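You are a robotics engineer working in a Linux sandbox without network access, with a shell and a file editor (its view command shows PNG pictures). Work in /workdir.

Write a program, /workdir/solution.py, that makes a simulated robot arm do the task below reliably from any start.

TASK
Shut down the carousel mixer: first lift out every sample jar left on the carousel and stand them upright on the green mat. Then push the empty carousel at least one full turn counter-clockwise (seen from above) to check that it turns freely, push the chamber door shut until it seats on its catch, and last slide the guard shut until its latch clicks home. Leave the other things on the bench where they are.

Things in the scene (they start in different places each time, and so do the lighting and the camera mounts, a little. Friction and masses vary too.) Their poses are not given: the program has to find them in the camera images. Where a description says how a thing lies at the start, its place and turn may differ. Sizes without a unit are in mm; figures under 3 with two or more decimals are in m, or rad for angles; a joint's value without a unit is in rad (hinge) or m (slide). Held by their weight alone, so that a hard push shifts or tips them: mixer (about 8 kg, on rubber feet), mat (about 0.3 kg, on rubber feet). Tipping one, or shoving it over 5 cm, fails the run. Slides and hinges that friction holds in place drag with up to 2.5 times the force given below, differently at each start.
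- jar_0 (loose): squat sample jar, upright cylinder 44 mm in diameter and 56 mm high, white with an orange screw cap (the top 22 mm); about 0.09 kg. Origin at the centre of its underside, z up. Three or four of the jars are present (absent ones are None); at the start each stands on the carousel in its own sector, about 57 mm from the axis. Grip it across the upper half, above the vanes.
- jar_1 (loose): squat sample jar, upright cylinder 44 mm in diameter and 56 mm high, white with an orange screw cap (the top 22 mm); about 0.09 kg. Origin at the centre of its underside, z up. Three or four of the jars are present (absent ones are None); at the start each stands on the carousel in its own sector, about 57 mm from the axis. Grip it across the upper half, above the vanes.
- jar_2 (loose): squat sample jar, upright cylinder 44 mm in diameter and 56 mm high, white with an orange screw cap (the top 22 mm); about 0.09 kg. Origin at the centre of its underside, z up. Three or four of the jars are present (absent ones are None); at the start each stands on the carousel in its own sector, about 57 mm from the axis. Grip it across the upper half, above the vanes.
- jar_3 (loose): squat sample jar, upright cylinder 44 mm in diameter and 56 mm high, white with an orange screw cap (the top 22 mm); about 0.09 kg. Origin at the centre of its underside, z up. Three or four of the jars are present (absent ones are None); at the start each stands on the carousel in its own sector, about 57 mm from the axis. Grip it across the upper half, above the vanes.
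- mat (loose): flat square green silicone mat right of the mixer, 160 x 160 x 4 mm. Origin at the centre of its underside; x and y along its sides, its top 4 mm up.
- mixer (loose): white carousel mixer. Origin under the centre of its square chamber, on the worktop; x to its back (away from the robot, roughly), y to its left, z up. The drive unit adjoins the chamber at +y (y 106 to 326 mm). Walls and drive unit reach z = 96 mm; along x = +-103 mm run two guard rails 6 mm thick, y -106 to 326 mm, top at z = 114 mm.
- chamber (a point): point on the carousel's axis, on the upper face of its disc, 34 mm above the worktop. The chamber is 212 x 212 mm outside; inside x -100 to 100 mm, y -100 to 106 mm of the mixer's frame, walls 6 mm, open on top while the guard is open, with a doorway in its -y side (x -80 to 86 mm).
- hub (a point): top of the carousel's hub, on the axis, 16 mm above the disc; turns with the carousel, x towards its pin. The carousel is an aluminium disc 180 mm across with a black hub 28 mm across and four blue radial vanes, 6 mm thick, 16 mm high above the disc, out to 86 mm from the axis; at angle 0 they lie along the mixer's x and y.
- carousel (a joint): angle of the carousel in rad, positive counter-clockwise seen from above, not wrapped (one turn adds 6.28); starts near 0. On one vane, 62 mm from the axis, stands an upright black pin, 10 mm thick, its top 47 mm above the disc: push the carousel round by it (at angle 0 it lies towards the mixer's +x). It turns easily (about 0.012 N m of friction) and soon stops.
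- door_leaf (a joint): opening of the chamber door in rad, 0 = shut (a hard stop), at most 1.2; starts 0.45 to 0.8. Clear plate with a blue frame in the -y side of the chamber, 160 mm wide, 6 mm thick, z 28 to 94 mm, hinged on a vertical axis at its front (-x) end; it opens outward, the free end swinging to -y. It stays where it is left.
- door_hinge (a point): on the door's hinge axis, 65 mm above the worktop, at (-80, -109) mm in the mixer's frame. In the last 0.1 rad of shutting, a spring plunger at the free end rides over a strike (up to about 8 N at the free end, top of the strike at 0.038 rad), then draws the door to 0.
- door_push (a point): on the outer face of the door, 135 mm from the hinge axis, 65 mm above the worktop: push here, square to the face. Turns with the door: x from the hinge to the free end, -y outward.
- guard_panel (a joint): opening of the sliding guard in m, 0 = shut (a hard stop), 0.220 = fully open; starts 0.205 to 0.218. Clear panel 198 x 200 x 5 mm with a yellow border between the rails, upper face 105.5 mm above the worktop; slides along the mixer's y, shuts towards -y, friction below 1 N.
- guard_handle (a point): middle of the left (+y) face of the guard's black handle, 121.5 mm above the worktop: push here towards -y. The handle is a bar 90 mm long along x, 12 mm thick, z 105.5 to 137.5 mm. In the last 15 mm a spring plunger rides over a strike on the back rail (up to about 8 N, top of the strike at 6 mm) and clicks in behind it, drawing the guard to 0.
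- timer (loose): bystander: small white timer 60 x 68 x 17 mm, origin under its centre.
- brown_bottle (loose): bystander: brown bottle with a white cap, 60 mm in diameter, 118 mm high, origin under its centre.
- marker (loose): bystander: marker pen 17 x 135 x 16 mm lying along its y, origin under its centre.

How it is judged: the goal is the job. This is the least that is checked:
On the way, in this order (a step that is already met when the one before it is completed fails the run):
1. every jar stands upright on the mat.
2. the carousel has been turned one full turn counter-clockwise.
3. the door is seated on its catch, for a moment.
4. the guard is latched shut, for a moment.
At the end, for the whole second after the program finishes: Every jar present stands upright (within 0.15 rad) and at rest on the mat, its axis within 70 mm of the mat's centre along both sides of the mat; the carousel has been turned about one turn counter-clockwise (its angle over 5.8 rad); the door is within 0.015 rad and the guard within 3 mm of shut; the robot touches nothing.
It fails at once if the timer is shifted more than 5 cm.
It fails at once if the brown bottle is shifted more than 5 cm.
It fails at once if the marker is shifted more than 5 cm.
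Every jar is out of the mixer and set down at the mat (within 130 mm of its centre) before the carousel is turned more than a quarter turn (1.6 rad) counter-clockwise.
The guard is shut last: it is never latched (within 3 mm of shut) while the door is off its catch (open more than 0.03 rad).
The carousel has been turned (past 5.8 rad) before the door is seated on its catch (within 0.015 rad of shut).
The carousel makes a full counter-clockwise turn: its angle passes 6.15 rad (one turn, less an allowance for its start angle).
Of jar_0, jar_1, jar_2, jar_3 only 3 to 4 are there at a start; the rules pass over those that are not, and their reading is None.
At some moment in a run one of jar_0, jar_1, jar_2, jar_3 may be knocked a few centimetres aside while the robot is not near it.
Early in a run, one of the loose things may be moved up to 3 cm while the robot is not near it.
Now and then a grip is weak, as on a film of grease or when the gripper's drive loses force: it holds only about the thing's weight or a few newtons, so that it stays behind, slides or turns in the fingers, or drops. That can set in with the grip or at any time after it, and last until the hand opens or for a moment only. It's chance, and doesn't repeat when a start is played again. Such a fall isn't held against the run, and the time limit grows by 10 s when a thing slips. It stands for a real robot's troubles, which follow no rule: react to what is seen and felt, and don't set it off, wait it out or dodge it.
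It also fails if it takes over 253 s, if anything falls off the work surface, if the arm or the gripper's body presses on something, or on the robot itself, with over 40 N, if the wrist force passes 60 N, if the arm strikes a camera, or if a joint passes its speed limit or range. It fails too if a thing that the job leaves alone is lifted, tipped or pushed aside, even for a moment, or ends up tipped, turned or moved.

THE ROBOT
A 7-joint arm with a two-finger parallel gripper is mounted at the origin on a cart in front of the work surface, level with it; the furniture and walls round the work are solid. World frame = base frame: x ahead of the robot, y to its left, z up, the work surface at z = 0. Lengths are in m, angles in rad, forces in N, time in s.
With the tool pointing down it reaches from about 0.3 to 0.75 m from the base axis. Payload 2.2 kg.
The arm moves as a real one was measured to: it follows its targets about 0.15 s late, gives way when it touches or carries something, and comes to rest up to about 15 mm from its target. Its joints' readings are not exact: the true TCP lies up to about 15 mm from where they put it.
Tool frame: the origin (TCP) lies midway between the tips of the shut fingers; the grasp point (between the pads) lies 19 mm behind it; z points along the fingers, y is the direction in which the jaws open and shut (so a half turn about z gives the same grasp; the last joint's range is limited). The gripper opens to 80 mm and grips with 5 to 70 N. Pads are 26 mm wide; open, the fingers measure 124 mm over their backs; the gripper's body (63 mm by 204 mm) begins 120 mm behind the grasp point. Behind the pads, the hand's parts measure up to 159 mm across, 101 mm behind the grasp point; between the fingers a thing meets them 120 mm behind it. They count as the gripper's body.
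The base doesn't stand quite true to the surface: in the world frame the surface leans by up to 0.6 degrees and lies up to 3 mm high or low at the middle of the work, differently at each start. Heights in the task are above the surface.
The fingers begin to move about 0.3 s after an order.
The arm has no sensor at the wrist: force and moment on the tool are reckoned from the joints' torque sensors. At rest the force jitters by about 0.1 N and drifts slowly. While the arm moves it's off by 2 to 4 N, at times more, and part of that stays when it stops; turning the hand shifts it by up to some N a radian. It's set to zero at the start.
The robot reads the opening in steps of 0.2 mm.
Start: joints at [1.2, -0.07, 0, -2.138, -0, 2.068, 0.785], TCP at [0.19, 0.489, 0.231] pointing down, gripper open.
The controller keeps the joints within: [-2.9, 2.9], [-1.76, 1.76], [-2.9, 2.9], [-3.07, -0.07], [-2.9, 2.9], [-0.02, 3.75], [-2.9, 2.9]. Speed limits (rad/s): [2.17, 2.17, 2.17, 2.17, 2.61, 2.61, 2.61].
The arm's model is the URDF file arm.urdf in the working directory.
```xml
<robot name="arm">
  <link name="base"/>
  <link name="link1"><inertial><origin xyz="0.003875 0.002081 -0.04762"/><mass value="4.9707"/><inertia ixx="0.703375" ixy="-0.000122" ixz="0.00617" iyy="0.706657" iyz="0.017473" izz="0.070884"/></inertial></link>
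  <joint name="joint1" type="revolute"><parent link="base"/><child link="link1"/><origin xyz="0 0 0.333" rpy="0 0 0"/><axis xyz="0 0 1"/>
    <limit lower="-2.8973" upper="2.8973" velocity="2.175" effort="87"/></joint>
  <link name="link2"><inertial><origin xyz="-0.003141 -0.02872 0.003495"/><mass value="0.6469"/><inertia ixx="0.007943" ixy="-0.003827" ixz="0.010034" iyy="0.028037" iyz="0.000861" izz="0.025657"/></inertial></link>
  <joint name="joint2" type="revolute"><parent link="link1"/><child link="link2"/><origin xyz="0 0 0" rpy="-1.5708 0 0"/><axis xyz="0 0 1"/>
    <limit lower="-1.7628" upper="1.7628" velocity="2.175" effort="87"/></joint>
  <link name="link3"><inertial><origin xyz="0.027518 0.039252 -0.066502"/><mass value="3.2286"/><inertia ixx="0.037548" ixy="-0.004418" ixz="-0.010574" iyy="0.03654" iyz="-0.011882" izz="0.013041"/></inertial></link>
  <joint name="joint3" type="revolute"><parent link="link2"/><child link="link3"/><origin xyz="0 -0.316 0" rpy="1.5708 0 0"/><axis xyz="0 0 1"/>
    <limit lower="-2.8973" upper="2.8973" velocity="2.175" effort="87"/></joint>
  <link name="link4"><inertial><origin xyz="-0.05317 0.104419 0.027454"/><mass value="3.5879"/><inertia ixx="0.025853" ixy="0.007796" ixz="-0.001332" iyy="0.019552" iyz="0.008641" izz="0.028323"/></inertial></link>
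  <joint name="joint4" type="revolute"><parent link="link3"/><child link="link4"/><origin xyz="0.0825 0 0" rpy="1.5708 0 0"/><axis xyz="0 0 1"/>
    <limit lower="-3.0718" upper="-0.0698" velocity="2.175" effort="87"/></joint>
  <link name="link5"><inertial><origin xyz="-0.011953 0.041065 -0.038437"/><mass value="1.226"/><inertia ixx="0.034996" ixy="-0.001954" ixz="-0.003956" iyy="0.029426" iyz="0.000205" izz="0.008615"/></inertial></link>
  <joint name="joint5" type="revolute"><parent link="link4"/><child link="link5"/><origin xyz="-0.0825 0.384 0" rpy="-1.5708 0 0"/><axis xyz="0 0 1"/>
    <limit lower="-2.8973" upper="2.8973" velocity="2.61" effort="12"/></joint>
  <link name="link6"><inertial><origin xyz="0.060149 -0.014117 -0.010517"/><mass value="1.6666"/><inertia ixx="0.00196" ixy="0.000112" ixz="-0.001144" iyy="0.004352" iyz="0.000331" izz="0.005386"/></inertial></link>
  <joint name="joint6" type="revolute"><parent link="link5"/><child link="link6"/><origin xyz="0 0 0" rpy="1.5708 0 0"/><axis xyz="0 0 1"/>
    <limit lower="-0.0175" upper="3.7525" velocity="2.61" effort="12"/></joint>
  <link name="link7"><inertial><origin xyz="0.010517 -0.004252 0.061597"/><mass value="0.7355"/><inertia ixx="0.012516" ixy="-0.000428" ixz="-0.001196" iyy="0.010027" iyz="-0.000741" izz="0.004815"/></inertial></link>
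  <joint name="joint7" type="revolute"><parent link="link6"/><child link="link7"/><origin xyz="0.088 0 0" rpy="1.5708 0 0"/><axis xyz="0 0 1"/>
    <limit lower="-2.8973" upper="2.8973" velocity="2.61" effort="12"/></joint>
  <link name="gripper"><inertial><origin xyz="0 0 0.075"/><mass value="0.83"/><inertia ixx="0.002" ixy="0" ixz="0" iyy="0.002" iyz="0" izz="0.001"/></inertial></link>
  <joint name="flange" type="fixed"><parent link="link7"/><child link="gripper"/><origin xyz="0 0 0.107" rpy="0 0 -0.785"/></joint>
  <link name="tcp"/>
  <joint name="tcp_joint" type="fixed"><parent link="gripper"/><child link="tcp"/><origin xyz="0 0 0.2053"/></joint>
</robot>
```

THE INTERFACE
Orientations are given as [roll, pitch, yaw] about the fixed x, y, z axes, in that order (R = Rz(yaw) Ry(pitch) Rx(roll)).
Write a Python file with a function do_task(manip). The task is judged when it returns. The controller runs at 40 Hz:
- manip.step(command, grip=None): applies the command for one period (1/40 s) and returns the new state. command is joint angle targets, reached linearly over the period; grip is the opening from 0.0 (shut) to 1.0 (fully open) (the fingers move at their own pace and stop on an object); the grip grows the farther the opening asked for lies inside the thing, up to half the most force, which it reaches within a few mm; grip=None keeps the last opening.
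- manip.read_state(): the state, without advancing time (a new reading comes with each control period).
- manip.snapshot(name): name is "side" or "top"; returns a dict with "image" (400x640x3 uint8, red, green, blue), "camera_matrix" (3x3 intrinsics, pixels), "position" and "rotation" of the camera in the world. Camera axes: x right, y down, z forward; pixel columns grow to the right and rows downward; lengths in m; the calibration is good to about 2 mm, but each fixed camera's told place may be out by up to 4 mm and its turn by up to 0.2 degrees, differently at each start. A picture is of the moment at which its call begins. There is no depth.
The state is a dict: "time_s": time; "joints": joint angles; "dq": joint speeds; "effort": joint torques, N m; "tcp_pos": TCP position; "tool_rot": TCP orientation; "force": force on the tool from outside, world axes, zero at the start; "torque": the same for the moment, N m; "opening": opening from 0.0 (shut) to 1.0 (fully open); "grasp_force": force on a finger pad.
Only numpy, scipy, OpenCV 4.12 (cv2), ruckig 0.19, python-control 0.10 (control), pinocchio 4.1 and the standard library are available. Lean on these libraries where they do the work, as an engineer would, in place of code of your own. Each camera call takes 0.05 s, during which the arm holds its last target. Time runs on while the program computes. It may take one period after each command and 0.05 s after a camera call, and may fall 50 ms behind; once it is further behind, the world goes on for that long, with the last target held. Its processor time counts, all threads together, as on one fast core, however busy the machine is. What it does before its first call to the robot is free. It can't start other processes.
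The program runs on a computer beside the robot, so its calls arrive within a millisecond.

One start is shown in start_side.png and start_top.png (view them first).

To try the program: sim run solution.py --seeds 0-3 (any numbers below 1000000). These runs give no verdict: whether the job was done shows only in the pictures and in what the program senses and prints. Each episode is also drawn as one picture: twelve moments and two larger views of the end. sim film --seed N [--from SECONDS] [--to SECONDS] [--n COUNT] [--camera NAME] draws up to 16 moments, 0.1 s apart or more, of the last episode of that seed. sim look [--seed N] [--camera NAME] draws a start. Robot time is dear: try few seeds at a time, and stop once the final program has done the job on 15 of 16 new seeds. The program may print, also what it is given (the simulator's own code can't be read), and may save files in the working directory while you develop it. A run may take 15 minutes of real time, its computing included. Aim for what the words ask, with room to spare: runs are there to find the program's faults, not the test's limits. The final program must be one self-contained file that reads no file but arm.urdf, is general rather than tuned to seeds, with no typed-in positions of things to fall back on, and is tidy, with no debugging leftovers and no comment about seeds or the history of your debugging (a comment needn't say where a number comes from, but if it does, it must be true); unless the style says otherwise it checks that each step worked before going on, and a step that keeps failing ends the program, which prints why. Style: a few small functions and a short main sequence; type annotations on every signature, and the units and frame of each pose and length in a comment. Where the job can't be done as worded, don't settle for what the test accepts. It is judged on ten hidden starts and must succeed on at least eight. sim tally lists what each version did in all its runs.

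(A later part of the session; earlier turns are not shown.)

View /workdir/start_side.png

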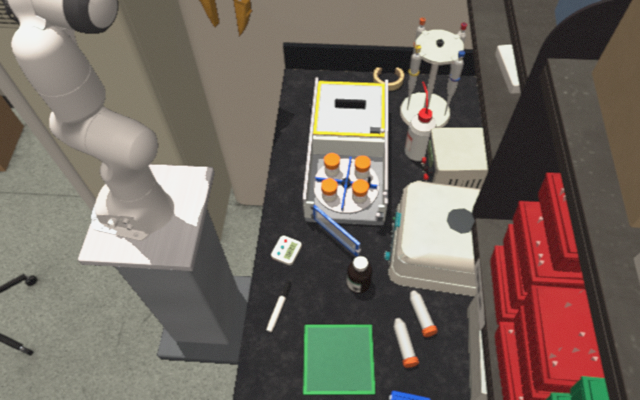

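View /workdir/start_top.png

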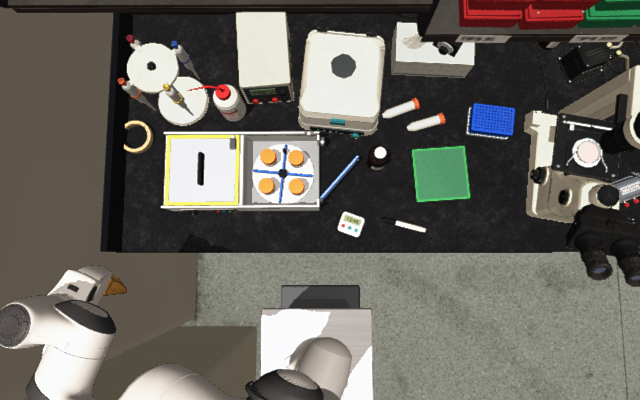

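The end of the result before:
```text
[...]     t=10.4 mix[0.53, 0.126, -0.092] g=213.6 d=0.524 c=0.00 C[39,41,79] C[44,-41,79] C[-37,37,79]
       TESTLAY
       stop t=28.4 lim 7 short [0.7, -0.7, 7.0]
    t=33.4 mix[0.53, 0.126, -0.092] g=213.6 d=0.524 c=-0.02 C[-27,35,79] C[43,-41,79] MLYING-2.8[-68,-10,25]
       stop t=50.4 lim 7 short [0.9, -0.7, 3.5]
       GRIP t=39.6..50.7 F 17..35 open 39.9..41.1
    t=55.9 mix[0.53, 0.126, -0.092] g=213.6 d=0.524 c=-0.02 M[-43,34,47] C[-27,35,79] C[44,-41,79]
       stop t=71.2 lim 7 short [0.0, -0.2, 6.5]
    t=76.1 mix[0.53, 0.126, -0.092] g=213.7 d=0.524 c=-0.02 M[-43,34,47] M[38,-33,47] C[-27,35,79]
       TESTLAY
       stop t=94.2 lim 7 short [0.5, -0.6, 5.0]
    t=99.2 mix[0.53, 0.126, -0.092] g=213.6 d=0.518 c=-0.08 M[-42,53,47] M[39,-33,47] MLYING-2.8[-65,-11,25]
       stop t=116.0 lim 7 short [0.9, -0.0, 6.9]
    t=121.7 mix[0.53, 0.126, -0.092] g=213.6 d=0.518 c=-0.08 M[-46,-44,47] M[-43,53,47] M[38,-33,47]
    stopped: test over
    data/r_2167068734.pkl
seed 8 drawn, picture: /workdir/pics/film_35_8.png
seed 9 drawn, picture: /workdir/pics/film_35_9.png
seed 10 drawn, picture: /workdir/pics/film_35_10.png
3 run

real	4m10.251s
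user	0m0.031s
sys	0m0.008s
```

```bash
cd /workdir; sim film --seed 9 --from 48 --to 56.5 --n 12 --camera side; sed -n 1,60p solution.py; sed -n '/^class Eyes/,$p' solution.py; awk 'length>110' solution.py | wc -l; wc -l solution.py
```

View /workdir/pics/part_5_9.png

```text
picture: /workdir/pics/part_5_9.png
"""Shut down the carousel mixer: jars to the mat, turn the carousel, shut the door and the guard.

Units are m, rad, N and s. "World" is the robot's base frame as the top camera sees it, with z
measured from the worktop; the side camera and the arm are both calibrated to it at the start.
"Mixer", "guard" and "mat" frames are those of the task, with z from the worktop too.
A planar pose is (x, y, yaw) in the world; a tool pose is a pin.SE3 of the TCP in the world.
"""
from collections import deque
from contextlib import suppress
from dataclasses import dataclass, replace
from itertools import product
from typing import Any, Callable, Iterator

import cv2
import numpy as np
import pinocchio as pin
import ruckig
from scipy.interpolate import PchipInterpolator
from scipy.ndimage import map_coordinates
from scipy.optimize import least_squares, minimize
from scipy.spatial.distance import cdist
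from scipy.spatial.transform import Rotation

Array = np.ndarray
UP = np.array([0.0, 0.0, 1.0])

# Heights above the worktop, m.
MAT_Z, DISC_Z, VANE_Z, PIN_Z, DOOR_Z = 0.004, 0.034, 0.050, 0.081, 0.094
GUARD_Z, RAIL_Z, BOTTLE_Z = 0.1055, 0.114, 0.118
TRAVEL_Z = 0.175  # TCP height at which even a jar held by its rim clears the rails and the bottle
HEADROOM = 0.004  # the fingers keep this far above what they pass over
# Sizes, m.
JAR_RADIUS, JAR_HEIGHT, CAP_HEIGHT = 0.022, 0.056, 0.022
PIN_ORBIT, MAT_HALF, DOOR_PUSH = 0.062, 0.080, 0.135
HINGE = np.array([-0.080, -0.109, 0.0])  # mixer frame
# Top edges round the chamber, end to end, mixer frame: rails, the open guard, the doorway's posts.
WALLS = [([-0.103, -0.106, RAIL_Z], [-0.103, 0.12, RAIL_Z]), ([0.103, -0.106, RAIL_Z], [0.103, 0.12, RAIL_Z]),
         ([-0.1, 0.108, GUARD_Z], [0.1, 0.108, GUARD_Z]),
         ([-0.1, -0.103, DOOR_Z], [-0.08, -0.103, DOOR_Z]), ([0.086, -0.103, DOOR_Z], [0.1, -0.103, DOOR_Z])]
GUARD_OPEN = 0.212  # guard's middle from the carousel's axis at the start, along the mixer's y
MAX_OPENING, GRASP_DEPTH, PAD_HALF = 0.080, 0.019, 0.013
# A finger's wedge: distance behind the tip, thickness along the jaws, half width; m.
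FINGER = np.array([[0.0, 0.002, 0.008], [0.02, 0.012, 0.011], [0.04, 0.021, 0.013],
                   [0.06, 0.028, 0.013], [0.08, 0.039, 0.013], [0.12, 0.039, 0.013]])
PARK = np.array([0.31, -0.10, 0.22])  # TCP place, world, that leaves both cameras a free view
MID_YAW = 0.8  # tool yaw near the middle of the last joint's range, rad
RIGHTING_TILT = 1.22  # rad: a lying jar tilted up this far and let go drops onto its base
RELEASE_OPENING = 0.058  # m
SLOT = 0.039  # jars go to (+-SLOT, +-SLOT) in the mat frame, or else to the nearest free of SPOTS; m
SPOTS = np.array([-0.048, -SLOT, -0.026, -0.013, 0.0, 0.013, 0.026, SLOT, 0.048])
JOINT_SPEED = 1.3  # rad/s
PERIOD = 1 / 40  # s
ZOOM = 4  # silhouettes are drawn at this multiple of the cameras' resolution
EDGE_BAND = np.arange(0.001, 0.012, 0.002)  # distances from an edge at which colour is compared, m
TRIES = 3


class Failure(Exception):
    """A step cannot be done; the message says why."""

class Eyes:
    """Both cameras, brought into agreement on the mixer and the mat."""

    def __init__(self, manip: Any) -> None:
        self.manip, self.side_change = manip, np.zeros(6)
        top, side = self.views()
        guard = fit_guard(top, rough_square(top, "yellow", GUARD_Z, 0.2))
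        mat = fit_mat(top, rough_square(top, "green", MAT_Z, 2 * MAT_HALF))
        axis = to_world(guard, [0.0, -GUARD_OPEN, 0.0])
        vanes = fit_vanes([top], axis)
        seen = [[*fit_guard(side, guard)[:2], GUARD_Z], [*fit_vanes([side], axis)[:2], 0.042],
                [*fit_mat(side, mat)[:2], MAT_Z]]
        pixels = side.project(np.array(seen))
        points = np.array([[*guard[:2], GUARD_Z], [*vanes[:2], 0.042], [*mat[:2], MAT_Z]])
        self.side_change = least_squares(lambda x: np.r_[
            (side.corrected(x).project(points) - pixels).ravel() / 0.3, x / 0.005], np.zeros(6)).x
        self.mixer = np.r_[vanes[:2], guard[2]]
        # Orange things outside the chamber at the start are not jars, nor is the parked hand.
        places = self.places = top.lift(np.indices(top.colour["orange"].shape)[::-1].transpose(1, 2, 0), PIN_Z)
        outside = np.abs(to_local(self.mixer, places)[..., :2]).max(axis=-1) > 0.1
        others = cv2.dilate(((top.colour["orange"] > 0.4) & outside).astype(np.uint8), np.ones((3, 3)))
        self.ignored = (others > 0) | (places[..., 0] < PARK[0] + 0.02) | (np.hypot(*places.T[:2]).T > 0.85)

    def views(self) -> list[View]:
        """Fresh top and side views."""
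        top, side = self.manip.snapshot("top"), self.manip.snapshot("side")
        return [make_view(top), make_view(side).corrected(self.side_change)]

    def update_mat(self, scene: Scene) -> Scene:
        """The scene with only the mat and the jars round it looked at anew, as the arm is over the mixer."""
        views = self.views()
        mat = fit_mat(views[0], rough_square(views[0], "green", MAT_Z, 2 * MAT_HALF))
        far = np.linalg.norm(self.places[..., :2] - mat[:2], axis=-1) > 0.15
        return replace(scene, mat=mat, jars=find_jars(views, self.mixer, self.ignored | far))

    def survey(self) -> Scene:
        """Where everything is now; the arm must be out of the way."""
        top, _ = views = self.views()
        guard = fit_guard(top, rough_square(top, "yellow", GUARD_Z, 0.2))
        is_open = to_local(self.mixer, np.r_[guard[:2], 0.0])[1] > GUARD_OPEN - 0.04
        vanes = self.mixer
        if is_open:
            vanes = fit_vanes(views, to_world(guard, [0.0, -GUARD_OPEN, 0.0]))
            self.mixer = np.r_[vanes[:2], (guard[2] + bearing(guard - vanes) - np.pi / 2) / 2]
        return Scene(mixer=self.mixer, mat=fit_mat(top, rough_square(top, "green", MAT_Z, 2 * MAT_HALF)),
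                     guard=to_local(self.mixer, np.r_[guard[:2], 0.0])[1], door=find_door(views, self.mixer),
                     carousel=wrap(find_pin(views, vanes) - self.mixer[2]),
                     bottles=find_bottles(views, self.mixer),
                     jars=find_jars(views, self.mixer, self.ignored))


def find_tcp(view: View, background: View, pose: pin.SE3) -> Array | None:
    """Pixel of the true TCP, from the open fingers expected at a tool pose; None if they are hidden."""
    window, reach = Window(view, pose.translation, 48), 12 * ZOOM
    fingers, tips = (window.draw(finger_points(MAX_OPENING, length) @ pose.rotation.T + pose.translation)
                     for length in (0.08, 0.035))
    template = cv2.dilate(tips, np.ones((5 * ZOOM + 1,) * 2)) * (2 * fingers.astype(np.float32) - 1)
    usable = cv2.dilate(background.colour["orange"], np.ones((3, 3))) < 0.3
    match = cv2.matchTemplate(window.cut((2 * view.colour["orange"] - 1) * usable),
                              template[reach:-reach, reach:-reach], cv2.TM_CCORR)
    _, best, _, shift = cv2.minMaxLoc(match)
    if best < 0.5 * np.abs(template).sum():
        return None
    return view.project(pose.translation) + (np.array(shift) - reach) / ZOOM


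# ---------------------------------------------------------------- the arm

class Arm:
    """Moves the TCP along paths in the world, making up for the joints' lag, friction and offsets."""

    LAG = 8  # periods by which the joints follow their targets

    def __init__(self, manip: Any) -> None:
        self.manip, self.state = manip, manip.read_state()
        self.model = pin.buildModelFromUrdf("arm.urdf")
        self.data, self.tcp = self.model.createData(), self.model.getFrameId("tcp")
        self.error = np.zeros(10)  # of the joint readings (rad) and of the base's place (world, m)
        self.forces = deque([self.state["force"]], maxlen=4)
        self.opening = MAX_OPENING  # as ordered, m
        self.give_way()

    def give_way(self) -> None:
        """Stop pressing: make the present joint angles the target."""
        self.integral = np.zeros(7)
        self.targets = deque([np.array(self.state["joints"])] * self.LAG, maxlen=self.LAG)

    def forward(self, joints: Array, error: Array) -> pin.SE3:
        """Tool pose for joint readings, given the arm's errors."""
        pin.framesForwardKinematics(self.model, self.data, joints + error[:7])
        pose = self.data.oMf[self.tcp]
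        return pin.SE3(pose.rotation, pose.translation + error[7:])

    def inverse(self, goal: pin.SE3, near: Array) -> Array:
        """Joint angles for a tool pose, near the given ones and with the elbow about upright."""
        joints = near.copy()
        for _ in range(3):
            pose = self.forward(joints, self.error)
            miss = np.r_[goal.translation - pose.translation, pin.log3(goal.rotation @ pose.rotation.T)]
            jacobian = pin.computeFrameJacobian(self.model, self.data, joints + self.error[:7], self.tcp,
                                                pin.LOCAL_WORLD_ALIGNED)
            posture = -0.05 * joints[2] * np.eye(7)[2]
            joints += posture + np.linalg.pinv(jacobian) @ (miss - jacobian @ posture)
        return joints

    @property
    def pose(self) -> pin.SE3:
        """Measured tool pose."""
        return self.forward(self.state["joints"], self.error)

    @property
    def target(self) -> pin.SE3:
        """Tool pose last asked for."""
        return self.forward(self.targets[-1], self.error)

    @property
    def holding(self) -> bool:
        """Whether the fingers are stopped by something as wide as a jar."""
        return self.opening == 0.0 and 0.032 < self.state["opening"] * MAX_OPENING < 0.060

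    def step(self, joints: Array) -> None:
        """One period towards the joint target, with bounded PID feedback on the lagged target."""
        miss = np.clip(self.targets[0] - self.state["joints"], -0.03, 0.03)
        speed_miss = (self.targets[1] - self.targets[0]) / PERIOD - self.state["dq"]
        self.integral = np.clip(self.integral + 8.0 * PERIOD * miss, -0.04, 0.04)
        self.targets.append(joints)
        command = joints + 0.6 * miss + self.integral + 0.065 * np.clip(speed_miss, -0.3, 0.3)
        self.state = self.manip.step(command, self.opening / MAX_OPENING)
        self.forces.append(self.state["force"])

    def wait(self, seconds: float) -> None:
        """Hold the target."""
        for _ in range(round(seconds / PERIOD)):
            self.step(self.targets[-1])

    def set_jaws(self, opening: float) -> None:
        """Order an opening (m) and wait until the fingers have had time to get there."""
        travel = abs(self.state["opening"] * MAX_OPENING - opening)
        self.opening = opening
        self.wait(0.4 + travel / 0.09)

    def plan(self, path: Callable[[float], pin.SE3]) -> PchipInterpolator:
        """Joint angles along path(0..1). The last joint goes the other way round if its range needs it."""
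        knots, waypoints = np.linspace(0.0, 1.0, 41), [self.targets[-1]]
        for s in knots[1:]:
            waypoints.append(self.inverse(path(s), waypoints[-1]))
        joints = np.array(waypoints)
        joints[:, 6] += knots * (wrap(joints[-1, 6]) - joints[-1, 6])
        low, high = self.model.lowerPositionLimit + 0.08, self.model.upperPositionLimit - 0.08
        if np.any((joints < low) | (joints > high)):
            raise Failure(f"the place {path(1.0).translation.round(3)} is out of the arm's reach")
        return PchipInterpolator(knots, joints)

    def follow(self, path: Callable[[float], pin.SE3], seconds: float, limit: float) -> float:
        """Run path(0..1) in about `seconds`, or until the force changes by `limit` N; how far it got."""
        joint_path = self.plan(path)
        pace = 1 / max(seconds, np.abs(joint_path(joint_path.x, 1)).max() / JOINT_SPEED, 0.1)
        timing, wanted, out = ruckig.Ruckig(1, PERIOD), ruckig.InputParameter(1), ruckig.OutputParameter(1)
        wanted.current_position, wanted.target_position = [0.0], [1.0]
        wanted.max_velocity, wanted.max_acceleration, wanted.max_jerk = [pace], [2.5 * pace], [12 * pace]
        rest_force, settling, loaded = np.mean(self.forces, axis=0), self.LAG + 3, self.holding
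        while settling:
            settling -= timing.update(wanted, out) == ruckig.Result.Finished
            out.pass_to_input(wanted)
            self.step(joint_path(out.new_position[0]))
            if loaded and not self.holding:
                self.wait(0.3)
                raise Slipped
            if np.linalg.norm(np.mean(self.forces, axis=0) - rest_force) > limit:
                self.give_way()
                return min(out.new_position[0], 0.99)
        return 1.0

    def move(self, goal: pin.SE3, speed: float = 0.3, limit: float = 30.0) -> bool:
        """Move straight to a tool pose at `speed` m/s; False if stopped by a force of `limit` N."""
        start = self.target
        shift = goal.translation - start.translation
        tilt = Rotation.align_vectors([goal.rotation[:, 2]], [start.rotation[:, 2]])[0].as_rotvec()
        spin = bearing((pin.exp3(tilt) @ start.rotation).T @ goal.rotation[:, 0])

        def path(s: float) -> pin.SE3:
            return pin.SE3(pin.exp3(s * tilt) @ start.rotation @ turn(s * spin), start.translation + s * shift)

        return self.follow(path, np.linalg.norm(shift) / speed, limit) == 1.0

    def rise(self, speed: float = 0.15) -> None:
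        """Go straight up to the travel height, gently at first as the joints' friction bends a quick start."""
        start = self.target
        z, way = start.translation[2], TRAVEL_Z - start.translation[2]
        if way > 0.01 and self.follow(lambda s: at_height(start, z + way * s * s), way / speed, 30.0) < 1:
            raise Failure("the hand is caught on something")

    def travel(self, goal: pin.SE3, speed: float = 0.3) -> None:
        """Go over everything on the bench to a tool pose, or to above it if it is low."""
        self.rise()
        above = at_height(goal, max(goal.translation[2], TRAVEL_Z))
        if not (above.isApprox(self.target, 1e-3) or self.move(above, speed)):
            raise Failure("the arm ran into something")


def calibrate(arm: Arm, eyes: Eyes, scene: Scene) -> None:
    """Show the fingertips to both cameras over the work, and fit the arm's errors to what is seen."""
    backgrounds, sightings = eyes.views(), []
    for frame, place in ((scene.mixer, [-0.03, 0.19, 0.18]), (scene.mixer, [-0.03, -0.22, 0.18]),
                         (scene.mat, [0.0, 0.0, 0.18])):
        arm.travel(tool_pose(to_world(frame, place), 0.0, tilt=0.5))
        arm.wait(0.3)
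        for view, background in zip(eyes.views(), backgrounds):
            pixel = find_tcp(view, background, arm.pose)
            if pixel is not None:
                sightings.append((view, arm.state["joints"], pixel))
    if len(sightings) < 4:
        raise Failure("the fingertips are not in sight")

    def misses(error: Array) -> Array:
        return np.ravel([view.project(arm.forward(joints, error).translation) - pixel
                         for view, joints, pixel in sightings])

    arm.error = least_squares(lambda x: np.r_[misses(x) / 0.4, x / 0.006], np.zeros(10)).x
    if np.abs(misses(arm.error)).max() > 2.5:
        raise Failure("the sightings of the fingertips disagree")


def look(arm: Arm, eyes: Eyes, park: Array = PARK) -> Scene:
    """Park the arm at a world place and survey the bench."""
    arm.travel(tool_pose(park, MID_YAW))
    return eyes.survey()


# ---------------------------------------------------------------- the jars

def obstacles(scene: Scene, without: Jar | None = None) -> Array:
    """What the fingers must miss, as upright posts: rows of x, y, top, radius; world, m."""
    def row(frame: Array, start: Any, stop: Any, radius: float) -> Array:
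        tops = np.linspace(start, stop, 2 + int(np.linalg.norm(np.subtract(stop, start)) / 0.005))
        return np.insert(to_world(frame, tops), 3, radius, axis=1)

    world, carousel = np.zeros(3), scene.mixer + [0.0, 0.0, scene.carousel]
    # The door yields to the back of a finger, so beside a jar it is only in the way of the tip.
    door_top = DOOR_Z if without is None else without.middle[2] - 0.005
    rows = [row(scene.mixer, start, stop, 0.003) for start, stop in WALLS]
    rows += [row(carousel + [0, 0, yaw], [-0.084, 0, VANE_Z], [0.084, 0, VANE_Z], 0.003) for yaw in (0, np.pi / 2)]
    rows += [row(carousel, [PIN_ORBIT, 0, PIN_Z], [PIN_ORBIT, 0, PIN_Z], 0.005),
             row(door_frame(scene.mixer, scene.door), [0, 0, door_top], [0.165, 0, door_top], 0.004)]
    rows += [row(world, cap, cap, 0.030) for cap in scene.bottles]
    rows += [row(world, jar.cap + JAR_RADIUS * UP, jar.cap + JAR_RADIUS * UP - 0.034 * jar.axis, JAR_RADIUS)
             for jar in scene.jars if jar is not without]
    return np.vstack(rows)


def clearance(points: Array, posts: Array) -> float:
    """Least sideways gap (m) between world points and the posts that reach up to them."""
    gaps = cdist(points[:, :2], posts[:, :2]) - posts[:, 3]
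    return float(gaps[points[:, 2:] < posts[:, 2] + HEADROOM].min(initial=1.0))


def hand_clearance(pose: pin.SE3, opening: float, posts: Array) -> float:
    """Clearance (m) at a tool pose of the gripper's body, and of the fingers as they close on a jar."""
    closing = np.linspace(min(opening, 2 * JAR_RADIUS), opening, 3)
    tips = [finger for width in closing[:2] for finger in finger_points(width, 0.02)]
    points = np.vstack([*finger_points(opening, 0.12), *tips, outline(0.032, 0.102, -0.139)[::3]])
    near = np.linalg.norm(posts[:, :2] - pose.translation[:2], axis=1) < 0.2
    return clearance(points @ pose.rotation.T + pose.translation, posts[near])


def wrist_yaw(yaw: float) -> float:
    """Of a yaw and its half turn, which grip alike, the one nearer the middle of the wrist's range."""
    return MID_YAW + wrap(yaw - MID_YAW, np.pi)


def grips(jar: Jar, awkward: bool) -> Iterator[tuple[pin.SE3, float]]:
    """Tool poses that grip the jar, each with a cost (in m of room) for being off centre, askew or shallow."""
    def options(plain: float, *others: float) -> tuple[float, ...]:
        return (plain, *others) if awkward else (plain,)

    if jar.upright:
        for yaw, aside, up, lean in product(np.arange(24) * np.pi / 24, options(0.0, -0.004, 0.004),
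                                            options(0.0, 0.012), options(0.0, -0.3, 0.3)):
            pose = tool_pose(jar.cap + turn(yaw) @ [aside, 0.0, up - 0.002], 0.0, lean, wrist_yaw(yaw))
            pose.translation += GRASP_DEPTH * pose.rotation[:, 2]
            yield pose, 0.6 * (abs(aside) + up) + 0.005 * abs(lean)
    else:
        for along, skew, up in product(options(0.0, -0.01, 0.012), options(0.0, -0.3, 0.3), options(0.0, 0.008)):
            place = jar.middle + along * jar.axis + (up - 0.013) * UP
            yield tool_pose(place, wrist_yaw(bearing(jar.axis) + skew)), 0.2 * abs(along) + 0.01 * abs(skew) + up / 2


def plan_grasp(scene: Scene, jar: Jar, failed: list[pin.SE3]) -> tuple[pin.SE3, float]:
    """Tool pose and opening (m) with the most room for gripping the jar, unlike those that failed."""
    posts = obstacles(scene, without=jar)

    def worth(choice: tuple[tuple[pin.SE3, float], float]) -> float:
        (pose, cost), opening = choice
        gap = hand_clearance(pose, opening, posts)
        repeats = sum(np.abs(pin.log6(other.actInv(pose)).vector / np.repeat([0.01, 0.25], 3)).max() < 1
                      for other in failed)
        return min(gap, opening / 2 - JAR_RADIUS) + 0.1 * min(gap, 0.03) - cost - 0.003 * repeats

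    for awkward in (False, True):
        best = max(product(grips(jar, awkward), (0.053, 0.062, 0.072)), key=worth)
        if worth(best) > 0.007:
            break
    (pose, _), opening = best
    if hand_clearance(pose, opening, posts) < -0.001:
        raise Failure(f"there is no room for the fingers round the jar at {jar.middle.round(3)}")
    return pose, opening


def plan_release(scene: Scene, jar: Jar, grasp: pin.SE3) -> pin.SE3:
    """Tool pose that stands the gripped jar on a free spot of the mat: a corner if it can, far before near."""
    posts = obstacles(scene, without=jar)
    held = grasp.actInv(jar.middle)  # the jar's middle, tool frame
    askew = 0.0 if jar.upright else np.pi / 2 - RIGHTING_TILT
    height = MAT_Z + JAR_HEIGHT / 2 * np.cos(askew) + JAR_RADIUS * np.sin(askew)

    def hands(middle: Array) -> list[pin.SE3]:
        if jar.upright:
            unturned = turn(-bearing(grasp.rotation[:, 0])) @ grasp.rotation
            return [pin.SE3(turn(wrist_yaw(scene.mat[2] + k * np.pi / 4)) @ unturned, middle) for k in (2, 1, 3, 0)]
        # The hand leans back over the bench's edge, turned aside to keep the wrist from straightening.
        cap_up = 0.0 if grasp.rotation[:, 0] @ jar.axis > 0 else np.pi
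        return [tool_pose(middle, cap_up, RIGHTING_TILT, bearing(middle) + 0.9)]

    def rank(spot: tuple[float, float]) -> float:
        side = -spot[0] if jar.upright else spot[0] - spot[1] / 2
        return np.hypot(abs(spot[0]) - SLOT, abs(spot[1]) - SLOT) + 0.05 * side

    for needed, spot in product((0.009, 0.002), sorted(product(SPOTS, SPOTS), key=rank)):
        middle = to_world(scene.mat, [*spot, height])
        if clearance(middle[None], posts) > JAR_RADIUS + JAR_HEIGHT / 2 * np.sin(askew) + needed:
            for hand in hands(middle):
                pose = hand * pin.SE3(np.eye(3), -held)
                if hand_clearance(pose, RELEASE_OPENING, posts) > needed:
                    return pose
    raise Failure("there is no free spot on the mat")


def pick(arm: Arm, grasp: pin.SE3, opening: float) -> bool:
    """Come down on a jar and grip it firmly; False if the fingers met something or hold nothing."""
    z = grasp.translation[2]
    arm.opening = opening
    arm.travel(grasp)
    if arm.move(at_height(grasp, z + 0.055), 0.12, limit=14.0):
        arm.move(grasp, 0.05, limit=10.0)
    if arm.pose.translation[2] > z + 0.008:
        return False
    for _ in range(TRIES):
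        arm.opening = 0.0
        arm.wait(0.9)
        if not arm.holding or arm.state["grasp_force"] > 15.0:
            break
        print("the grip is weak; gripping again")
        arm.set_jaws(opening)
    return arm.holding


def put(arm: Arm, release: pin.SE3) -> bool:
    """Carry the jar over, lower it until it is felt to rest, and let go; False if the way is blocked."""
    z = release.translation[2]
    if release.rotation[2, 2] > -0.9:  # the hand is tilted only once it is over the mat
        arm.travel(tool_pose(release.translation, bearing(arm.target.rotation[:, 0])), 0.22)
    arm.travel(release, 0.22)
    if not arm.move(at_height(release, z + 0.03), 0.12, limit=12.0):
        return False
    for _ in range(2):  # an early touch is felt twice: the jar may have slid down, or it may be noise
        arm.wait(0.15)
        arm.move(at_height(release, z - 0.008), 0.025, limit=7.0)
        if arm.pose.translation[2] < z + 0.005:
            break
    arm.set_jaws(RELEASE_OPENING)
    return True


def deliver(arm: Arm, eyes: Eyes, scene: Scene, jar: Jar, grasp: pin.SE3) -> None:
    """Lift the gripped jar and stand it on the mat, which is looked at again if the arm does not hide it."""
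    for _ in range(TRIES):
        arm.rise(0.1)
        if in_chamber(scene.mixer, jar.cap):
            arm.travel(grasp)
            scene = eyes.update_mat(scene)
        if put(arm, plan_release(scene, jar, grasp)):
            return
    raise Failure("the way down to the mat is blocked")


def move_jar(arm: Arm, eyes: Eyes, scene: Scene, jar: Jar, grasp: pin.SE3, opening: float) -> bool:
    """Take one jar to the mat with the given grasp; False if it was missed or slipped out."""
    if pick(arm, grasp, opening):
        with suppress(Slipped):
            deliver(arm, eyes, scene, jar, grasp)
            return True
    arm.set_jaws(opening)
    return False


def is_placed(scene: Scene, jar: Jar) -> bool:
    """Whether the jar stands on the mat, well inside its edge."""
    return jar.upright and jar.cap[2] < 0.07 and np.abs(to_local(scene.mat, jar.cap)[:2]).max() < 0.058


def clear_jars(arm: Arm, eyes: Eyes, scene: Scene, count: int) -> Scene:
    """Move jars until all `count` of them are seen standing on the mat."""
    failed: list[pin.SE3] = []
    for moves_left in range(count + 2 * TRIES, -1, -1):
        if len(scene.jars) < count:  # one may be hidden under the parked hand
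            scene = look(arm, eyes, PARK + [0.0, 0.3, 0.0])
        if len(scene.jars) < count:
            raise Failure(f"only {len(scene.jars)} of the {count} jars show their caps")
        astray = [jar for jar in scene.jars if not is_placed(scene, jar)]
        if not astray:
            return scene
        if not moves_left or len(failed) > TRIES + 1:
            break
        jar = max(astray, key=lambda j: (not j.upright, not in_chamber(scene.mixer, j.cap), j.cap[0]))
        grasp, opening = plan_grasp(scene, jar, failed)
        if not move_jar(arm, eyes, scene, jar, grasp, opening):
            print("a jar was missed or slipped; looking again")
            failed.append(grasp)
        scene = look(arm, eyes)
    raise Failure("the jars could not all be stood on the mat")


# ---------------------------------------------------------------- carousel, door and guard

def push(arm: Arm, path: Callable[[float], pin.SE3], seconds: float, limit: float) -> None:
    """Lower the shut fingers to the start of a path, follow it up to a force of `limit` N, and back off."""
    arm.opening = 0.0
    arm.travel(path(0.0))
    if arm.move(path(0.0), 0.08, limit=10.0):
        reached = arm.follow(path, seconds, limit)
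        arm.give_way()
        arm.move(path(max(reached - 0.7 / seconds, 0.0)), 0.08, limit=2 * limit)


def turn_carousel(arm: Arm, eyes: Eyes, scene: Scene) -> Scene:
    """Push the pin round in legs of about half a turn, measuring each, to past a full turn."""
    angle = scene.carousel
    goal = max(angle, 0.0) + 2 * np.pi + 0.15
    for _ in range(2 + TRIES):
        # The back of a finger is kept square to the pin's way, or the pin would wedge against it.
        axis, start = scene.mixer[:2], scene.mixer[2] + angle - 0.6
        yaw = wrap(start + 0.15, np.pi)
        sweep = min(goal - angle + 0.55, 3.9, 3.5 - yaw)

        def circle(s: float) -> pin.SE3:
            place = to_world(np.r_[axis, start + s * sweep], [PIN_ORBIT, 0.0, VANE_Z + 0.011])
            return tool_pose(place, yaw + s * sweep)

        push(arm, circle, sweep / 0.8, limit=18.0)
        scene = look(arm, eyes)
        angle += (scene.carousel - angle + 1.0) % (2 * np.pi) - 1.0
        if angle > goal:
            return scene
    raise Failure(f"the carousel does not turn freely: it got to {angle:.2f} rad")


def shut_door(arm: Arm, eyes: Eyes, scene: Scene) -> Scene:
    """Push square on the door, following its swing, until it is seen seated."""
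    for _ in range(TRIES):
        mixer, start, posts = scene.mixer, scene.door, obstacles(scene)

        def swing(s: float, reach: float) -> pin.SE3:
            """The push starts `reach` m from the hinge, clear of the door, and ends pressed in."""
            door = door_frame(mixer, np.interp(s, [0.0, 0.6, 0.85], [start, min(start, 0.12), 0.0]))
            gap = np.interp(s, [0.0, 0.2, 0.85, 1.0], [0.016, 0.0, 0.0, -0.012])
            place = [reach + min(s / 0.6, 1.0) * (DOOR_PUSH - reach), -0.003 - PAD_HALF - gap, 0.058]
            return tool_pose(to_world(door, place), door[2] + np.pi / 2)

        reach = max(np.arange(DOOR_PUSH, 0.06, -0.01), key=lambda r: min(
            hand_clearance(swing(0.0, r), 0.0, posts[posts[:, 3] > 0.02]), 0.025))
        push(arm, lambda s: swing(s, reach), 5.0, limit=30.0)
        scene = look(arm, eyes)
        if scene.door < 0.025:
            return scene
    raise Failure(f"the door does not seat: it is open by {scene.door:.2f} rad")


def shut_guard(arm: Arm, eyes: Eyes, scene: Scene) -> Scene:
    """Push the guard by its handle until it is seen latched."""
    for _ in range(TRIES):
        mixer, start = scene.mixer, scene.guard + 0.02

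        def slide(s: float) -> pin.SE3:
            along = np.interp(s, [0.0, 0.65, 1.0], [start, min(start, 0.03), -0.010])
            return tool_pose(to_world(mixer, [0.0, along + 0.006 + PAD_HALF, GUARD_Z + 0.011]),
                             mixer[2] + np.pi / 2)

        push(arm, slide, 5.0, limit=28.0)
        scene = look(arm, eyes)
        if scene.guard < 0.004:
            return scene
    raise Failure(f"the guard does not latch: it is open by {scene.guard * 1000:.0f} mm")


def do_task(manip: Any) -> None:
    """The whole job. The jars are checked again after each step, as one may be knocked aside."""
    try:
        arm, eyes = Arm(manip), Eyes(manip)
        scene = eyes.survey()
        count = len(scene.jars)
        if count < 3:
            raise Failure(f"only {count} jars are in sight")
        calibrate(arm, eyes, scene)
        scene = clear_jars(arm, eyes, look(arm, eyes), count)
        for step in (turn_carousel, shut_door, shut_guard):
            scene = clear_jars(arm, eyes, step(arm, eyes, scene), count)
        print(f"done: {count} jars on the mat, carousel turned, door and guard shut")
    except Failure as failure:
        print(f"stopped: {failure}")
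9
880 solution.py
```

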